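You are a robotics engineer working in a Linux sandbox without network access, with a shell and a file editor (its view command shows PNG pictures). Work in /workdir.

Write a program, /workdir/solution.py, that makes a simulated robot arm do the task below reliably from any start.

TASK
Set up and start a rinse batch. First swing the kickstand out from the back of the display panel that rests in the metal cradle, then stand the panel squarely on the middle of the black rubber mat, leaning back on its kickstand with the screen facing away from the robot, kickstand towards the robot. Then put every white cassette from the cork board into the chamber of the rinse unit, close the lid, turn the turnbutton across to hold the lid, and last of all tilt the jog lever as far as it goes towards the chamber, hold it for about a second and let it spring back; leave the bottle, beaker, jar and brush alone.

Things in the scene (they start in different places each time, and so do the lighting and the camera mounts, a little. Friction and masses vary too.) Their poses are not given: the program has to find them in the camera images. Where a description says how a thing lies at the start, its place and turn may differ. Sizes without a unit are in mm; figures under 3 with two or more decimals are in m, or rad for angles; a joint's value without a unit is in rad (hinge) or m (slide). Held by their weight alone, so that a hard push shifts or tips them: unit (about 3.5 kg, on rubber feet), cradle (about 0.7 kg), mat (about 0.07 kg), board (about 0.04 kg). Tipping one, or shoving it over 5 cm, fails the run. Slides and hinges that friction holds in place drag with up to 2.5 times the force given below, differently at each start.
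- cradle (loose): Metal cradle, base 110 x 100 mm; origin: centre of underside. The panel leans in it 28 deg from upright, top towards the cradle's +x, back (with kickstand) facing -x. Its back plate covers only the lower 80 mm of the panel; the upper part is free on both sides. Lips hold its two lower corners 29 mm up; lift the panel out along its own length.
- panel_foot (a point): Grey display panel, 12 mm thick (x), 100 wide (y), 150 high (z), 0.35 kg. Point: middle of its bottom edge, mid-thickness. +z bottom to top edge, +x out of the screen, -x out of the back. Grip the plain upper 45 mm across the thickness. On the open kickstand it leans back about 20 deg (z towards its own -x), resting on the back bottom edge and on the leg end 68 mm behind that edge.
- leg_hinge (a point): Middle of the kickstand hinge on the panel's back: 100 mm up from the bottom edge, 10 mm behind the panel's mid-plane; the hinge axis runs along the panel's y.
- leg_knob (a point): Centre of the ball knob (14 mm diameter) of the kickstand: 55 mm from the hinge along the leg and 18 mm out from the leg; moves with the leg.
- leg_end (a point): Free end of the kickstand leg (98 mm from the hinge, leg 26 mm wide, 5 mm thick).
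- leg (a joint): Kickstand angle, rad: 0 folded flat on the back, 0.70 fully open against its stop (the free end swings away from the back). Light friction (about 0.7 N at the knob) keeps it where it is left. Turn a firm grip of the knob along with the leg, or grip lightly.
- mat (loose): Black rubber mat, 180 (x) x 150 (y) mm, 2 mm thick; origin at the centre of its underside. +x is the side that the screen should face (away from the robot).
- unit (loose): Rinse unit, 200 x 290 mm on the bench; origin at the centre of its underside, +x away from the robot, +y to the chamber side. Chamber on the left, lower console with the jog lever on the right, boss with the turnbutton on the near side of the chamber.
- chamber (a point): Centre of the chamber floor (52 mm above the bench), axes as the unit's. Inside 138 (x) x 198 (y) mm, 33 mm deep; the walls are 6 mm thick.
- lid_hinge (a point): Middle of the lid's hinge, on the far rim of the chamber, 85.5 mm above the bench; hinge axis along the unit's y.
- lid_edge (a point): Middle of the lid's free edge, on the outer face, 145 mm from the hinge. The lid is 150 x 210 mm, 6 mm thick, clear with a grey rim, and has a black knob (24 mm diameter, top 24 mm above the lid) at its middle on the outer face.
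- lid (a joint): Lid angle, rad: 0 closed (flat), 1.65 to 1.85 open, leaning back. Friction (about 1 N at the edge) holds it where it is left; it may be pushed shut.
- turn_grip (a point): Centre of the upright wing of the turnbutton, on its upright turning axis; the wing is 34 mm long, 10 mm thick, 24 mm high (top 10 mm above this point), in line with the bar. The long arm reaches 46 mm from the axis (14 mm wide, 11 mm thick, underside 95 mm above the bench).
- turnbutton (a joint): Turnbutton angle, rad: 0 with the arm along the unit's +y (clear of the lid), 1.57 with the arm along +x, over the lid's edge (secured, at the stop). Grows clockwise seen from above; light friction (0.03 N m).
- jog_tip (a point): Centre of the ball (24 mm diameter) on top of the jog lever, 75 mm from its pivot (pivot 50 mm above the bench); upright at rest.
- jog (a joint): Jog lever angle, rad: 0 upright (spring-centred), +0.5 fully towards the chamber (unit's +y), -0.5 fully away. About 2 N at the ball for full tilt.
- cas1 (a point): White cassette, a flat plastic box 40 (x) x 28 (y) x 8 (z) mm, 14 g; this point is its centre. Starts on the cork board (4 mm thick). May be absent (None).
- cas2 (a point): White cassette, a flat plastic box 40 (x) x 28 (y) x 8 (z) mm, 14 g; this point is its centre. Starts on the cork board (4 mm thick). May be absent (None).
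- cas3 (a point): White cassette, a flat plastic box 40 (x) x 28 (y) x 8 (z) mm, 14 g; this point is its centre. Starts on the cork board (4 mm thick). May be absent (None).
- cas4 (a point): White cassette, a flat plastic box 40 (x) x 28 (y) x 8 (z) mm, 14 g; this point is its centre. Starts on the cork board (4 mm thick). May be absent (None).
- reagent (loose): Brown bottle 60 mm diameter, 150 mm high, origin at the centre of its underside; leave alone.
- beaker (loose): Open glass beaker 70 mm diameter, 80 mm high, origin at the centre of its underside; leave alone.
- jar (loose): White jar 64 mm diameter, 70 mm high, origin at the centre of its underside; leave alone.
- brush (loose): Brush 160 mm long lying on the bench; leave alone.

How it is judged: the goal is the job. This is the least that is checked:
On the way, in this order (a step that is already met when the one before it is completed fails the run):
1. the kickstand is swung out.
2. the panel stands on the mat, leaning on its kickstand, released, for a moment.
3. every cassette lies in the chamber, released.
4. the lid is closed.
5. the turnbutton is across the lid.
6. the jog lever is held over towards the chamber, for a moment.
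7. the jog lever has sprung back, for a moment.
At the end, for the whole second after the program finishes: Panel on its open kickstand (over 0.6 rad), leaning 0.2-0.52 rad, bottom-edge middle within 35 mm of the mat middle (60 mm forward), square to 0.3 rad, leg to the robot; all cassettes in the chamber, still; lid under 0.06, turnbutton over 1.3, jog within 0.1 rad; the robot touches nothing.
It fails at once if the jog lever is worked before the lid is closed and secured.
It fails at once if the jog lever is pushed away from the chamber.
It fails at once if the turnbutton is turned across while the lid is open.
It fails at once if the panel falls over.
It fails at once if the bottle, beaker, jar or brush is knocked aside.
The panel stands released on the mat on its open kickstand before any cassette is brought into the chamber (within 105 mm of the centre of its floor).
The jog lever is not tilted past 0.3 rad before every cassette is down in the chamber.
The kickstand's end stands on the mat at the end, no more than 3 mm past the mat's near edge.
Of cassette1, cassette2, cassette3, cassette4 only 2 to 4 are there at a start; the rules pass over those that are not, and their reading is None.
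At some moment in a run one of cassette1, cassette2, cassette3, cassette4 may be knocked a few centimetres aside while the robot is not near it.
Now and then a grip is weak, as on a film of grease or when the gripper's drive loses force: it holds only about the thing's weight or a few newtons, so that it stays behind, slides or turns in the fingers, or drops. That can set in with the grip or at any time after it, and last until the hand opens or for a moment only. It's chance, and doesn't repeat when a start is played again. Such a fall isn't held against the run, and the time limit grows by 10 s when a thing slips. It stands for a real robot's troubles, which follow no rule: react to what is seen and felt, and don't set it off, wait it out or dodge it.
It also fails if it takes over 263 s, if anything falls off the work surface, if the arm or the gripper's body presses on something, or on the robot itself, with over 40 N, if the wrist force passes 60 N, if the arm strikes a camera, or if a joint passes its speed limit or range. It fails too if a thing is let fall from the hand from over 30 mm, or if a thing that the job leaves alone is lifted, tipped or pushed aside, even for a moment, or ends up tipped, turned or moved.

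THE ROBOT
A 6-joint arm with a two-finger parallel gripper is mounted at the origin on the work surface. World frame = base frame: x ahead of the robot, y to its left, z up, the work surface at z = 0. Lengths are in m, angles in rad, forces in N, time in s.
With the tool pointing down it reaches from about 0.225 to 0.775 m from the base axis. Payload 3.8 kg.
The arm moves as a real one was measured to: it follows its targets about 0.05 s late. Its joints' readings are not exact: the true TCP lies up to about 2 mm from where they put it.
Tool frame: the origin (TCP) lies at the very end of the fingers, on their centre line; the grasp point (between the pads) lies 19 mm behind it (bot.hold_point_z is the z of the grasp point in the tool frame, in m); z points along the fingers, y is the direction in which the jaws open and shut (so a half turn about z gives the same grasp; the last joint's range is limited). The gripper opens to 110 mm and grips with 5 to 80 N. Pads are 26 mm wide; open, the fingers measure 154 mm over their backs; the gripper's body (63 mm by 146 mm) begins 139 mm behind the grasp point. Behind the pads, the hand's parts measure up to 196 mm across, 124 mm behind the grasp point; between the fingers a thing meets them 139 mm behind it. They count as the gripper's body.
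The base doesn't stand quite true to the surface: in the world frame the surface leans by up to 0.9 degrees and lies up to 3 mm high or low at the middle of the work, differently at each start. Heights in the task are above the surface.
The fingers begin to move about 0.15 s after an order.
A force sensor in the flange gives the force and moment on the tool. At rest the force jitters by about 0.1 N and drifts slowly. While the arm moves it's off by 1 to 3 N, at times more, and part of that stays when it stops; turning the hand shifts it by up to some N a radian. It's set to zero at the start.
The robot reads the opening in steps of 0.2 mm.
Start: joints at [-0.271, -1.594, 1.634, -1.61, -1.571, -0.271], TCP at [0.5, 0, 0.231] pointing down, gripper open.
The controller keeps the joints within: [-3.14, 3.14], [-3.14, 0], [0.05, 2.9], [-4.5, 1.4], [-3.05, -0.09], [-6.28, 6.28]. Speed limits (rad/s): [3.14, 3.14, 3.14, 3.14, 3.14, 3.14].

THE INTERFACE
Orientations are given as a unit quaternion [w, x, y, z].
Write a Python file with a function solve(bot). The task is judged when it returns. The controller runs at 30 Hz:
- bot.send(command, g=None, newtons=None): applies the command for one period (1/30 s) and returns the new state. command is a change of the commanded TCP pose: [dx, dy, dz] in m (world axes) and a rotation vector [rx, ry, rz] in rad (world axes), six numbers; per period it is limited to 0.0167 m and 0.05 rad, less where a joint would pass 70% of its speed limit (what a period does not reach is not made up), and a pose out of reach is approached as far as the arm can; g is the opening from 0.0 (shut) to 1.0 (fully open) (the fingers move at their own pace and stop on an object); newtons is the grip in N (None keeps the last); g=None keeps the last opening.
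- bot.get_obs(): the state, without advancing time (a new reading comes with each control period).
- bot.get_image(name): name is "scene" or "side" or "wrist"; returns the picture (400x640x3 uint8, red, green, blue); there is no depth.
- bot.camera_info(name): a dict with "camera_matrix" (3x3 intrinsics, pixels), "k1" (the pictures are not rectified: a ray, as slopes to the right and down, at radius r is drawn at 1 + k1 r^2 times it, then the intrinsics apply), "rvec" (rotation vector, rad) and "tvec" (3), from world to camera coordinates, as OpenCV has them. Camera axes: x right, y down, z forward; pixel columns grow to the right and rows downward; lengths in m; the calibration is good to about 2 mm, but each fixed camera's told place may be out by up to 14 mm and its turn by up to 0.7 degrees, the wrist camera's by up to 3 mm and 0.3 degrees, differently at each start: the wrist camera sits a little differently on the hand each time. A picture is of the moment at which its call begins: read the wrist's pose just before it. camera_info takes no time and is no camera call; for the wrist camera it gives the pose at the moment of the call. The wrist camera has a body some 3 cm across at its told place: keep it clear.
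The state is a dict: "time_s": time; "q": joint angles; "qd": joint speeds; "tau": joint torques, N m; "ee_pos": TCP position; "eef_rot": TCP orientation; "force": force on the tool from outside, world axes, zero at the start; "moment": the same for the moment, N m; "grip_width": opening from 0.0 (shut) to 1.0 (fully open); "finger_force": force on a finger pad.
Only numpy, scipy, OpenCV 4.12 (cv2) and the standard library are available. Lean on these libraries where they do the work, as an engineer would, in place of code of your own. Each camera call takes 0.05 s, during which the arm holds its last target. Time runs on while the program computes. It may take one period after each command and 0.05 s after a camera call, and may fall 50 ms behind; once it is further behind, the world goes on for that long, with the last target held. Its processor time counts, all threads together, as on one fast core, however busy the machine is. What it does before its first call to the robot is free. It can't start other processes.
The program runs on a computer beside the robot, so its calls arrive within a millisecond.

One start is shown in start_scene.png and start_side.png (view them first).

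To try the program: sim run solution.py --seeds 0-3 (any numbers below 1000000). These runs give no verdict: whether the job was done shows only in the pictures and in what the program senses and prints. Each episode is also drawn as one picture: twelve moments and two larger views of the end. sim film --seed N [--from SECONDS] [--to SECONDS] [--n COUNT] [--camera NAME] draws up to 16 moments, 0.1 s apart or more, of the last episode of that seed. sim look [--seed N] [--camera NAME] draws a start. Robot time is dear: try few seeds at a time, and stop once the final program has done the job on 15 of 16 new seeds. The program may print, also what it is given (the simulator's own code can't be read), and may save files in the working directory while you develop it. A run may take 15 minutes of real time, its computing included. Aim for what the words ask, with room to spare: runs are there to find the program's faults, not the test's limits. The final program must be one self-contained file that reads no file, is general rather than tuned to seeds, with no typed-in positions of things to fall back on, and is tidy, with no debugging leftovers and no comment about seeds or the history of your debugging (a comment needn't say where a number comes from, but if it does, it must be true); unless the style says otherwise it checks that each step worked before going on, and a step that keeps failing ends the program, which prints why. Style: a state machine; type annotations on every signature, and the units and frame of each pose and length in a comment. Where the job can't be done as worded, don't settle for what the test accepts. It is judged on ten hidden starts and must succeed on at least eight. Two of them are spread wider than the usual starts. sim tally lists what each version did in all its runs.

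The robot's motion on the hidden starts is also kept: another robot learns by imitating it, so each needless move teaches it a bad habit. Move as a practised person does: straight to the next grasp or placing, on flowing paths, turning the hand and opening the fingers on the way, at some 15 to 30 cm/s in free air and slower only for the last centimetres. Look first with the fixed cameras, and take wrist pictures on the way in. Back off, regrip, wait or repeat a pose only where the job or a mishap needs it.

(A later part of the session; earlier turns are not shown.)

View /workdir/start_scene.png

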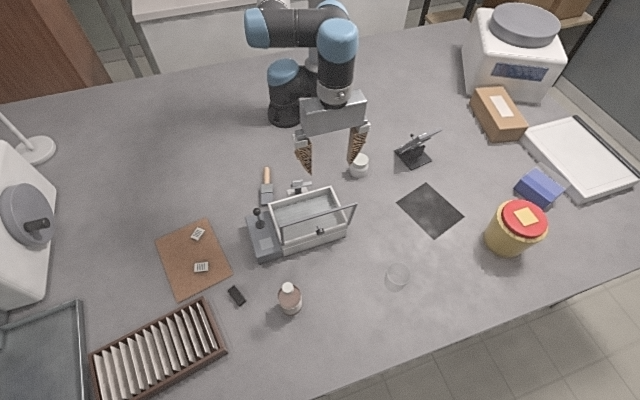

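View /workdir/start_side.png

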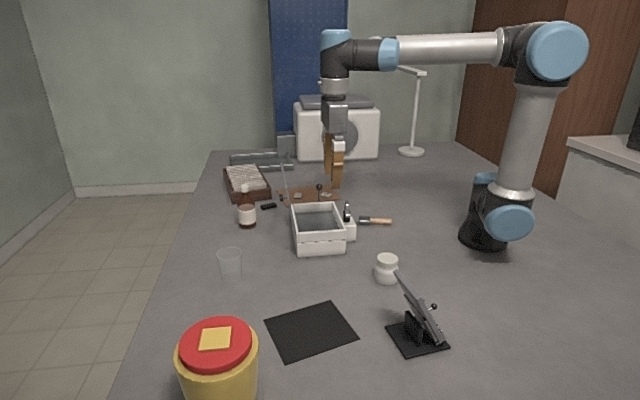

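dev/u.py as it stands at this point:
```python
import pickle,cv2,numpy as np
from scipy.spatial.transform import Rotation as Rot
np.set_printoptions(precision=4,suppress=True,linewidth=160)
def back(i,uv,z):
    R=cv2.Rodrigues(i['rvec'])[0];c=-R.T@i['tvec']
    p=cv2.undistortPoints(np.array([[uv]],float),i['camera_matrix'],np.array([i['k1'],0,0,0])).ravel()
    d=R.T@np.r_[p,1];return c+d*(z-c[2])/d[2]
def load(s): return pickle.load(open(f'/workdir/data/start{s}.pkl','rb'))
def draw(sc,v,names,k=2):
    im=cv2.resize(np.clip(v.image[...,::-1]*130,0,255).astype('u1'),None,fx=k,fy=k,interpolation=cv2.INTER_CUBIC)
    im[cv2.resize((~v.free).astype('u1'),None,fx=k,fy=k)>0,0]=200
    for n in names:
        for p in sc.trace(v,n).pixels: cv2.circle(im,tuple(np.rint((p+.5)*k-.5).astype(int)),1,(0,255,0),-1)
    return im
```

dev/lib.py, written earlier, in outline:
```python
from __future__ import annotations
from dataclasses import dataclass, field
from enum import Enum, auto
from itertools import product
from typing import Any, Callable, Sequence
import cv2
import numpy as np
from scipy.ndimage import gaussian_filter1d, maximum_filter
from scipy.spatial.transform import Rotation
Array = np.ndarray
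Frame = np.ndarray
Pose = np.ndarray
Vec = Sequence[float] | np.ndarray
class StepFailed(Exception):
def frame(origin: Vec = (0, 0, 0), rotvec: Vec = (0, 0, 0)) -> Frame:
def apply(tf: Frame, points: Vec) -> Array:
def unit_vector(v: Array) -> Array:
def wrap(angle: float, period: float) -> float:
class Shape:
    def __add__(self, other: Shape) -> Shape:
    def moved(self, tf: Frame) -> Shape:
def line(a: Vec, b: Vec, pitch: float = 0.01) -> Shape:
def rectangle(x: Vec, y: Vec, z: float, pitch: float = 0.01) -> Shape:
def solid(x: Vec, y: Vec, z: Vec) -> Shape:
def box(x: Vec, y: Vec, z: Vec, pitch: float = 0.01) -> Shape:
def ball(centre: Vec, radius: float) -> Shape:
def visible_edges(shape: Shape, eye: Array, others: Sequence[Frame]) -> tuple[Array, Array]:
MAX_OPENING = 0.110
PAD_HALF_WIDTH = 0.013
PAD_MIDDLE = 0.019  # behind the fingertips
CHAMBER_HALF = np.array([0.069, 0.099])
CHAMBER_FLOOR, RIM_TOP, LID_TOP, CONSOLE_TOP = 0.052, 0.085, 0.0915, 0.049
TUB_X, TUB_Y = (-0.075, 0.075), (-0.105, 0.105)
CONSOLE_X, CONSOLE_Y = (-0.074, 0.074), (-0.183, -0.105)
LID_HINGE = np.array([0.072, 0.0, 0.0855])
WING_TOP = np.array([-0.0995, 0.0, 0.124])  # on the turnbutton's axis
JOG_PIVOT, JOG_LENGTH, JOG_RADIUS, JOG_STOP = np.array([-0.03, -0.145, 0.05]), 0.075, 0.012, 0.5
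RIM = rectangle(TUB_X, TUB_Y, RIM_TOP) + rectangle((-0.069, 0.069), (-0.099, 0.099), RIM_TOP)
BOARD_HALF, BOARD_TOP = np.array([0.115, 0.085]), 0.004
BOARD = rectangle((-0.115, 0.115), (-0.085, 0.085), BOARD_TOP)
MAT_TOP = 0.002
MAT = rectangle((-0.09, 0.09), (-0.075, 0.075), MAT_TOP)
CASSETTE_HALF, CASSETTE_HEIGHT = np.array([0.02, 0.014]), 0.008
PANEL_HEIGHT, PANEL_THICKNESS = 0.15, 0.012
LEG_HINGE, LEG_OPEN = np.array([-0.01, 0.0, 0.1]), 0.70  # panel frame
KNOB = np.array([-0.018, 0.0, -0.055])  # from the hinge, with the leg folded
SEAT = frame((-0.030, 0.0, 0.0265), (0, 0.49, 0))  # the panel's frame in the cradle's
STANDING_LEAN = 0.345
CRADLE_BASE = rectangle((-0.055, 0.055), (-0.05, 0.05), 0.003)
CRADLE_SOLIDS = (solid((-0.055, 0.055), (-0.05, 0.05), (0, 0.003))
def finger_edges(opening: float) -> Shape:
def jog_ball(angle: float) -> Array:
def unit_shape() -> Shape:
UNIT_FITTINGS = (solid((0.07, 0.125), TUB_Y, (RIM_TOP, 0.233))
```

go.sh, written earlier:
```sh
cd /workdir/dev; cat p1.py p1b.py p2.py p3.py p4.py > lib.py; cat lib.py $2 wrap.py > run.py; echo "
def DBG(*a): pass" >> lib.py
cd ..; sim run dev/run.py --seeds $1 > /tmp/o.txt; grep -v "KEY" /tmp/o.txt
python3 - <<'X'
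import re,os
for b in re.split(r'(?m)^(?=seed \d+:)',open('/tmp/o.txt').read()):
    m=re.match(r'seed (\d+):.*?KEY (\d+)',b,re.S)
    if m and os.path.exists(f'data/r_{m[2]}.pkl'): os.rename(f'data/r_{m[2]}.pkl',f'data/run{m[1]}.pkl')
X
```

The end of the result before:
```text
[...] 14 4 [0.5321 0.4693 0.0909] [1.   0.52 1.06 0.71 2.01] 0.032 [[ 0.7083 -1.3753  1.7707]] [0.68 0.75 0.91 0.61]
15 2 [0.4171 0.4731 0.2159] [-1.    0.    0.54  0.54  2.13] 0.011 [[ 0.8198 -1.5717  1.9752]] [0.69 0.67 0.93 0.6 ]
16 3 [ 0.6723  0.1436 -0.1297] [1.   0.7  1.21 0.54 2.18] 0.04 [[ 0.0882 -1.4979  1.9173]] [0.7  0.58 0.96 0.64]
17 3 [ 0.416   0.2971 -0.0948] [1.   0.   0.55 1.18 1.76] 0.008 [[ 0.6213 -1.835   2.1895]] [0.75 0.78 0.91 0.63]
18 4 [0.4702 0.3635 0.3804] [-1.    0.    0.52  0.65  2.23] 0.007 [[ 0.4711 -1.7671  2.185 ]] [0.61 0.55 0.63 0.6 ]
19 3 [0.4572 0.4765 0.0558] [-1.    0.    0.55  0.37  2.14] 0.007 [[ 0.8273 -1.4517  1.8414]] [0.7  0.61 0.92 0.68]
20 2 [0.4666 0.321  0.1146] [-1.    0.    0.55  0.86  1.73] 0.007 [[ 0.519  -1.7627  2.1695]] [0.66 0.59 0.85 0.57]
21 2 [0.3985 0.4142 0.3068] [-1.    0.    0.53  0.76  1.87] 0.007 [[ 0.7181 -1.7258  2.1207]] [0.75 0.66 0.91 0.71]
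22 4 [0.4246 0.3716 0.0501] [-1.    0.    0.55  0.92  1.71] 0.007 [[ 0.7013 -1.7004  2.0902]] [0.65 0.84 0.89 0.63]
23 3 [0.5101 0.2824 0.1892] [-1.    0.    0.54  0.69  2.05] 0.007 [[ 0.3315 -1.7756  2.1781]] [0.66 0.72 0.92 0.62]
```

```bash
cd /workdir/dev; cat > t4.py <<'E'
from u import *
from lib import *
def dist(poses):
    fingers = rotations(poses)[:, :, 2]
    wrist = poses[:, :3] - 0.3408 * fingers
    radius = np.maximum(np.hypot(wrist[:, 0], wrist[:, 1]), 0.134)
    base = np.arctan2(wrist[:, 1], wrist[:, 0]) - np.arcsin(0.1333 / radius)
    sideways = np.column_stack([-np.sin(base), np.cos(base), np.zeros(len(base))])
    wrist = wrist + 0.0997 * unit_vector(np.cross(sideways, fingers))
    out, up = wrist[:, 0] * np.cos(base) + wrist[:, 1] * np.sin(base), wrist[:, 2] - 0.1625
    return np.hypot(out,up),-np.arccos((sideways*fingers).sum(1))
sl=np.arange(-1.5,1.51,.25);print(sl)
for c in [(.6616,.21,.236),(.688,.13,0),(.557,.344,.46),(.68,.25,.35),(.6,.4,.7),(.72,.15,.1)]:
    print(c)
    for l in (0,.035,.055):
        P=np.array([pose_of(frame((c[0],c[1],0),(0,0,c[2]))@SEAT@frame((0,0,l))@panel_grip(1,s)) for s in sl]);print(np.round(dist(P)[0],3))
    print(np.round(dist(P)[1],2))
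E
python3 t4.py; cd ..; sh dev/go.sh 5
```

```text
[-1.5  -1.25 -1.   -0.75 -0.5  -0.25  0.    0.25  0.5   0.75  1.    1.25  1.5 ]
(0.6616, 0.21, 0.236)
[0.795 0.794 0.808 0.823 0.833 0.838 0.836 0.832 0.822 0.807 0.79  0.773 0.762]
[0.814 0.815 0.831 0.847 0.859 0.865 0.863 0.859 0.849 0.833 0.813 0.795 0.782]
[0.825 0.827 0.844 0.861 0.874 0.88  0.879 0.875 0.864 0.847 0.827 0.807 0.794]
[-2.81 -2.64 -2.44 -2.24 -2.03 -1.82 -1.61 -1.41 -1.21 -1.02 -0.84 -0.68 -0.55]
(0.688, 0.13, 0)
[0.835 0.834 0.842 0.85  0.853 0.85  0.84  0.828 0.81  0.788 0.763 0.742 0.732]
[0.853 0.854 0.864 0.874 0.879 0.876 0.867 0.855 0.837 0.813 0.787 0.764 0.752]
[0.864 0.866 0.877 0.888 0.893 0.892 0.882 0.871 0.852 0.828 0.802 0.777 0.764]
[-2.72 -2.57 -2.38 -2.19 -1.99 -1.78 -1.57 -1.37 -1.16 -0.96 -0.77 -0.6  -0.46]
(0.557, 0.344, 0.46)
[0.766 0.765 0.777 0.79  0.799 0.802 0.799 0.794 0.783 0.767 0.749 0.732 0.72 ]
[0.785 0.786 0.8   0.815 0.825 0.829 0.826 0.821 0.81  0.793 0.773 0.754 0.74 ]
[0.796 0.798 0.814 0.829 0.841 0.845 0.842 0.837 0.825 0.808 0.787 0.767 0.752]
[-2.78 -2.62 -2.43 -2.23 -2.02 -1.82 -1.61 -1.41 -1.21 -1.02 -0.85 -0.69 -0.56]
(0.68, 0.25, 0.35)
[0.8   0.799 0.817 0.837 0.852 0.862 0.865 0.866 0.86  0.849 0.835 0.82  0.811]
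[0.819 0.82  0.84  0.861 0.878 0.888 0.891 0.892 0.886 0.874 0.858 0.842 0.83 ]
[0.83  0.832 0.853 0.876 0.893 0.904 0.907 0.908 0.901 0.888 0.871 0.854 0.841]
[-2.87 -2.69 -2.48 -2.27 -2.06 -1.85 -1.64 -1.43 -1.23 -1.04 -0.87 -0.71 -0.58]
(0.6, 0.4, 0.7)
[0.752 0.753 0.78  0.808 0.831 0.849 0.86  0.869 0.871 0.868 0.859 0.849 0.84 ]
[0.772 0.774 0.803 0.833 0.858 0.876 0.887 0.896 0.897 0.892 0.882 0.87  0.859]
[0.783 0.787 0.817 0.847 0.873 0.891 0.902 0.911 0.912 0.906 0.895 0.882 0.87 ]
[-2.96 -2.76 -2.54 -2.32 -2.1  -1.89 -1.68 -1.48 -1.28 -1.1  -0.93 -0.78 -0.66]
(0.72, 0.15, 0.1)
[0.844 0.843 0.855 0.868 0.877 0.879 0.875 0.868 0.855 0.838 0.817 0.799 0.789]
[0.862 0.863 0.877 0.892 0.902 0.905 0.901 0.895 0.881 0.863 0.841 0.821 0.809]
[0.873 0.875 0.891 0.906 0.917 0.921 0.917 0.91  0.897 0.877 0.855 0.833 0.821]
[-2.79 -2.62 -2.43 -2.23 -2.02 -1.81 -1.6  -1.39 -1.19 -0.99 -0.8  -0.63 -0.49]
seed 5: ran (6.2 s, 0.47 s of it while the program computed)
  peaks (forces smoothed over 0.04 s; joint_speed as a share of its limit): {'wrist_N': 2.34, 'joint_speed': 0.31}
  printed:
    0.0 SURVEY
    0.6 SWING_KICKSTAND
    2.4 leg 0.06 0.6353 [ 0.4742  0.2903 -0.2431]
    3.3 knob width 0.0104 [-0.8801  0.4108 -1.0394]
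    4.1 swung 0.0104 [-0.2646  0.2497 -1.6742]
    4.8 leg 0.56 0.6633 [ 0.4742  0.2903 -0.2431]
    SWING_KICKSTAND: the kickstand is only 0.56 rad open
seed 5 drawn, picture: /workdir/pics/film_28_5.png
1 run
```

```bash
cd /workdir/dev; cat >> u.py <<'E'
def run(s): return pickle.load(open(f'/workdir/data/run{s}.pkl','rb'))
def sheet(ims,n=3):
    ims=list(ims);ims+=[ims[0]*0]*(-len(ims)%n)
    cv2.imwrite('/tmp/a.png',np.vstack([np.hstack(ims[i:i+n]) for i in range(0,len(ims),n)]))
def viewof(x):
    import lib
    sc=lib.Scene();sc.state=x[4].copy();sc.covariance=x[5].copy();return lib.make_view(*x[:4]),sc
E
cat > t5.py <<'E'
from u import *
from lib import *
L=run(5);o=[]
_,sc=viewof(L['img'][-1])
for i,a in ((3,.06),(4,.56),(4,.7),(-1,.7)):
    v,_=viewof(L['img'][i]);sc.shapes['cradle']=panel_shape(a).moved(SEAT);im=draw(sc,v,['cradle'],4)
    o.append(im[300:1100,900:1700] if i>0 else im[700:1500,1100:1900])
sheet(o,2)
for c,g,ob in L['obs'][55:125:2]: print(round(ob['time_s'],2),ob['ee_pos'],ob['force'],round(ob['grip_width']*110,1),round(ob['finger_force'],1))
E
python3 t5.py
```

View /tmp/a.png

```text
2.53 [0.4254 0.3003 0.1177] [-1.2829 -0.3589  0.5219] 35.9 0.0
2.6 [0.4278 0.3    0.11  ] [-0.2825 -0.1969  0.1715] 35.9 0.0
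2.67 [0.4301 0.2997 0.1028] [ 0.2909 -0.0608 -0.6993] 35.9 0.0
2.73 [0.4321 0.2993 0.0972] [-1.0387  0.2693 -0.2853] 35.9 0.0
2.8 [0.4341 0.2991 0.0924] [-1.0341  0.0255  0.1573] 35.9 0.0
2.87 [0.4361 0.2987 0.0875] [-1.425   0.288  -0.6219] 35.9 0.0
2.93 [0.4381 0.2983 0.0828] [ 0.2161 -0.0944 -0.4162] 35.9 0.0
3.0 [0.4394 0.2979 0.0791] [ 0.2687 -0.7445 -1.6656] 35.9 0.0
3.07 [0.4398 0.2978 0.078 ] [-0.8491 -0.1336 -0.6584] 35.9 0.0
3.13 [0.4399 0.2978 0.0781] [-1.5872  0.2685 -0.4124] 35.9 0.0
3.2 [0.44   0.2979 0.0783] [-1.1599 -0.4396 -0.3272] 26.9 0.0
3.27 [0.44   0.2979 0.0783] [-0.9349  0.3834 -1.2215] 10.4 7.5
3.33 [0.4399 0.2979 0.0783] [-0.8801  0.4108 -1.0394] 10.4 8.0
3.4 [0.4396 0.298  0.0787] [ 0.3621  0.1731 -2.3422] 10.4 8.0
3.47 [0.4381 0.2983 0.0806] [ 0.3401  0.1135 -3.3951] 10.4 8.0
3.53 [0.436  0.2987 0.0837] [-0.1929  0.5054 -2.6095] 10.4 8.0
3.6 [0.434  0.2993 0.0871] [-0.2259  0.8124 -2.5878] 10.4 8.0
3.67 [0.4323 0.2997 0.0905] [ 0.6887  0.6274 -2.9882] 10.4 8.0
3.73 [0.4307 0.3    0.094 ] [ 0.2373  0.6986 -3.8146] 10.4 8.0
3.8 [0.4295 0.3003 0.0977] [ 0.4067 -0.3    -2.7776] 10.4 8.0
3.87 [0.4284 0.3005 0.1014] [ 0.0708  0.1849 -2.82  ] 10.4 8.0
3.93 [0.4276 0.3007 0.1052] [-0.1824 -0.1835 -2.864 ] 10.4 8.0
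4.0 [0.427  0.3008 0.109 ] [ 0.4715  0.2631 -3.0176] 10.4 8.0
4.07 [0.4268 0.3008 0.1122] [-0.2646  0.2497 -1.6742] 10.4 8.0
4.13 [0.4268 0.3009 0.1134] [ 0.5141 -0.1202 -2.9875] 10.4 8.0
4.2 [0.4268 0.3008 0.1133] [ 0.3014 -0.2414 -1.9755] 10.4 8.0
4.27 [0.4268 0.3008 0.1133] [-0.6191 -0.1924 -1.2363] 19.5 0.0
4.33 [0.4264 0.3008 0.1138] [-0.5874  0.2567 -1.0691] 34.7 0.0
4.4 [0.4253 0.301  0.1161] [ 1.0188 -0.306  -1.4542] 38.6 0.0
4.47 [0.4228 0.3015 0.1216] [-0.6767  1.3213 -1.924 ] 39.7 0.0
4.53 [0.4191 0.3023 0.1303] [-0.8823 -0.4398 -1.891 ] 39.9 0.0
4.6 [0.4145 0.3034 0.1414] [-0.659   0.1869 -0.5465] 40.0 0.0
4.67 [0.4105 0.3046 0.1516] [-0.2518  0.7242  0.1937] 40.0 0.0
```

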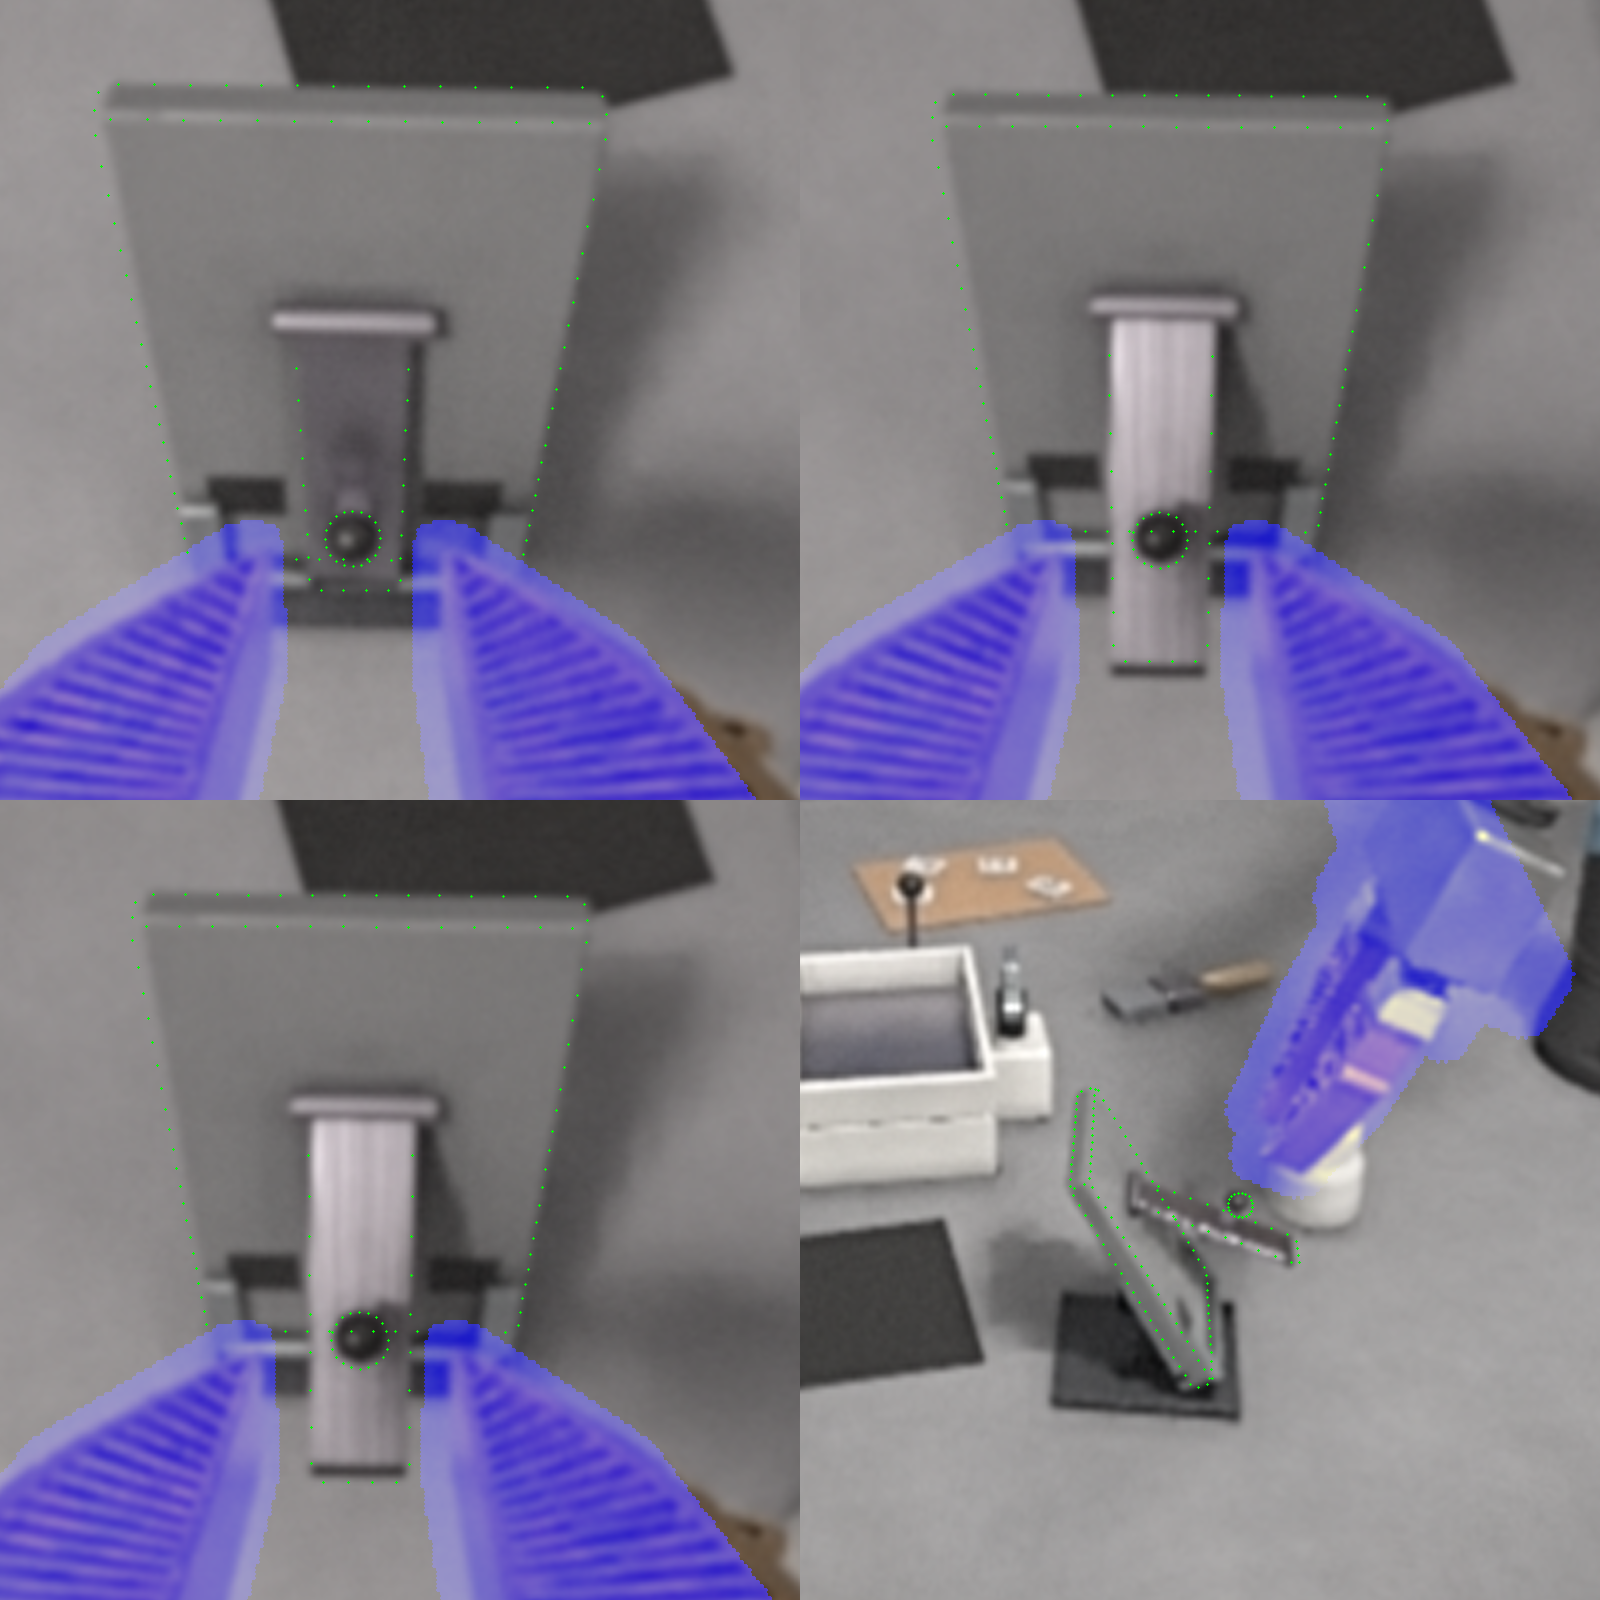

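```bash
cd /workdir/dev; cat > t6.py <<'E'
from u import *
from lib import *
leg=lambda a:LEG.moved(SEAT@leg_frame(a));A=np.arange(-.1,.2,.02);o=[]
for s in range(24):
    d=load(s);V=[make_view(n,*d[n],d['obs']) for n in CAMERAS];sc=survey(V)
    print(s,np.round([joint_angle(sc,v,'cradle',leg,A) for v in (V,V[:1],V[1:2],V[2:])],2),end='; ')
    p=sc.trace(V[2],'cradle').pixels.mean(0).astype(int);im=draw(sc,V[2],['cradle'],3);im=cv2.copyMakeBorder(im,150,150,150,150,0);o.append(im[p[1]*3:p[1]*3+300,p[0]*3:p[0]*3+300])
sheet(o,6)
L=run(5);_,sc=viewof(L['img'][-1]);sc.shapes['cradle']=panel_shape(0).moved(SEAT);A=np.arange(0.4,.9,.03);print(A)
for i in (4,-2,-1): print(np.round([sc.support([viewof(L['img'][i])[0]],'cradle',leg(a)) for a in A],2))
E
python3 t6.py
```

View /tmp/a.png

```text
0 [ 0.    0.02 -0.02  0.02]; 1 [0.06 0.06 0.12 0.06]; 2 [ 0.02  0.02 -0.02  0.02]; 3 [ 0.02  0.   -0.1   0.04]; 4 [0.1  0.08 0.08 0.1 ]; 5 [0.06 0.06 0.04 0.06]; 6 [ 0.02  0.02  0.   -0.04]; 7 [0.04 0.02 0.04 0.04]; 8 [0.04 0.04 0.06 0.02]; 9 [ 0.02 -0.02  0.08  0.02]; 10 [0.04 0.   0.04 0.04]; 11 [0.04 0.04 0.   0.06]; 12 [0.02 0.   0.02 0.02]; 13 [0.   0.   0.   0.02]; 14 [0.06 0.12 0.06 0.08]; 15 [0.06 0.08 0.04 0.06]; 16 [ 0.02  0.   -0.08  0.  ]; 17 [0.02 0.02 0.08 0.02]; 18 [ 0.08  0.06 -0.06  0.1 ]; 19 [0.   0.06 0.02 0.  ]; 20 [0.02 0.02 0.02 0.04]; 21 [0.   0.   0.   0.06]; 22 [0.02 0.02 0.04 0.02]; 23 [0.04 0.04 0.04 0.06]; [0.4  0.43 0.46 0.49 0.52 0.55 0.58 0.61 0.64 0.67 0.7  0.73 0.76 0.79 0.82 0.85 0.88]
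[0.62 0.65 0.65 0.62 0.63 0.65 0.67 0.6  0.61 0.63 0.59 0.55 0.54 0.53 0.51 0.49 0.46]
[0.3  0.3  0.29 0.3  0.33 0.48 0.56 0.63 0.69 0.74 0.76 0.66 0.55 0.44 0.39 0.32 0.27]
[0.32 0.36 0.44 0.48 0.38 0.35 0.34 0.37 0.52 0.56 0.45 0.49 0.56 0.51 0.42 0.37 0.4 ]
```

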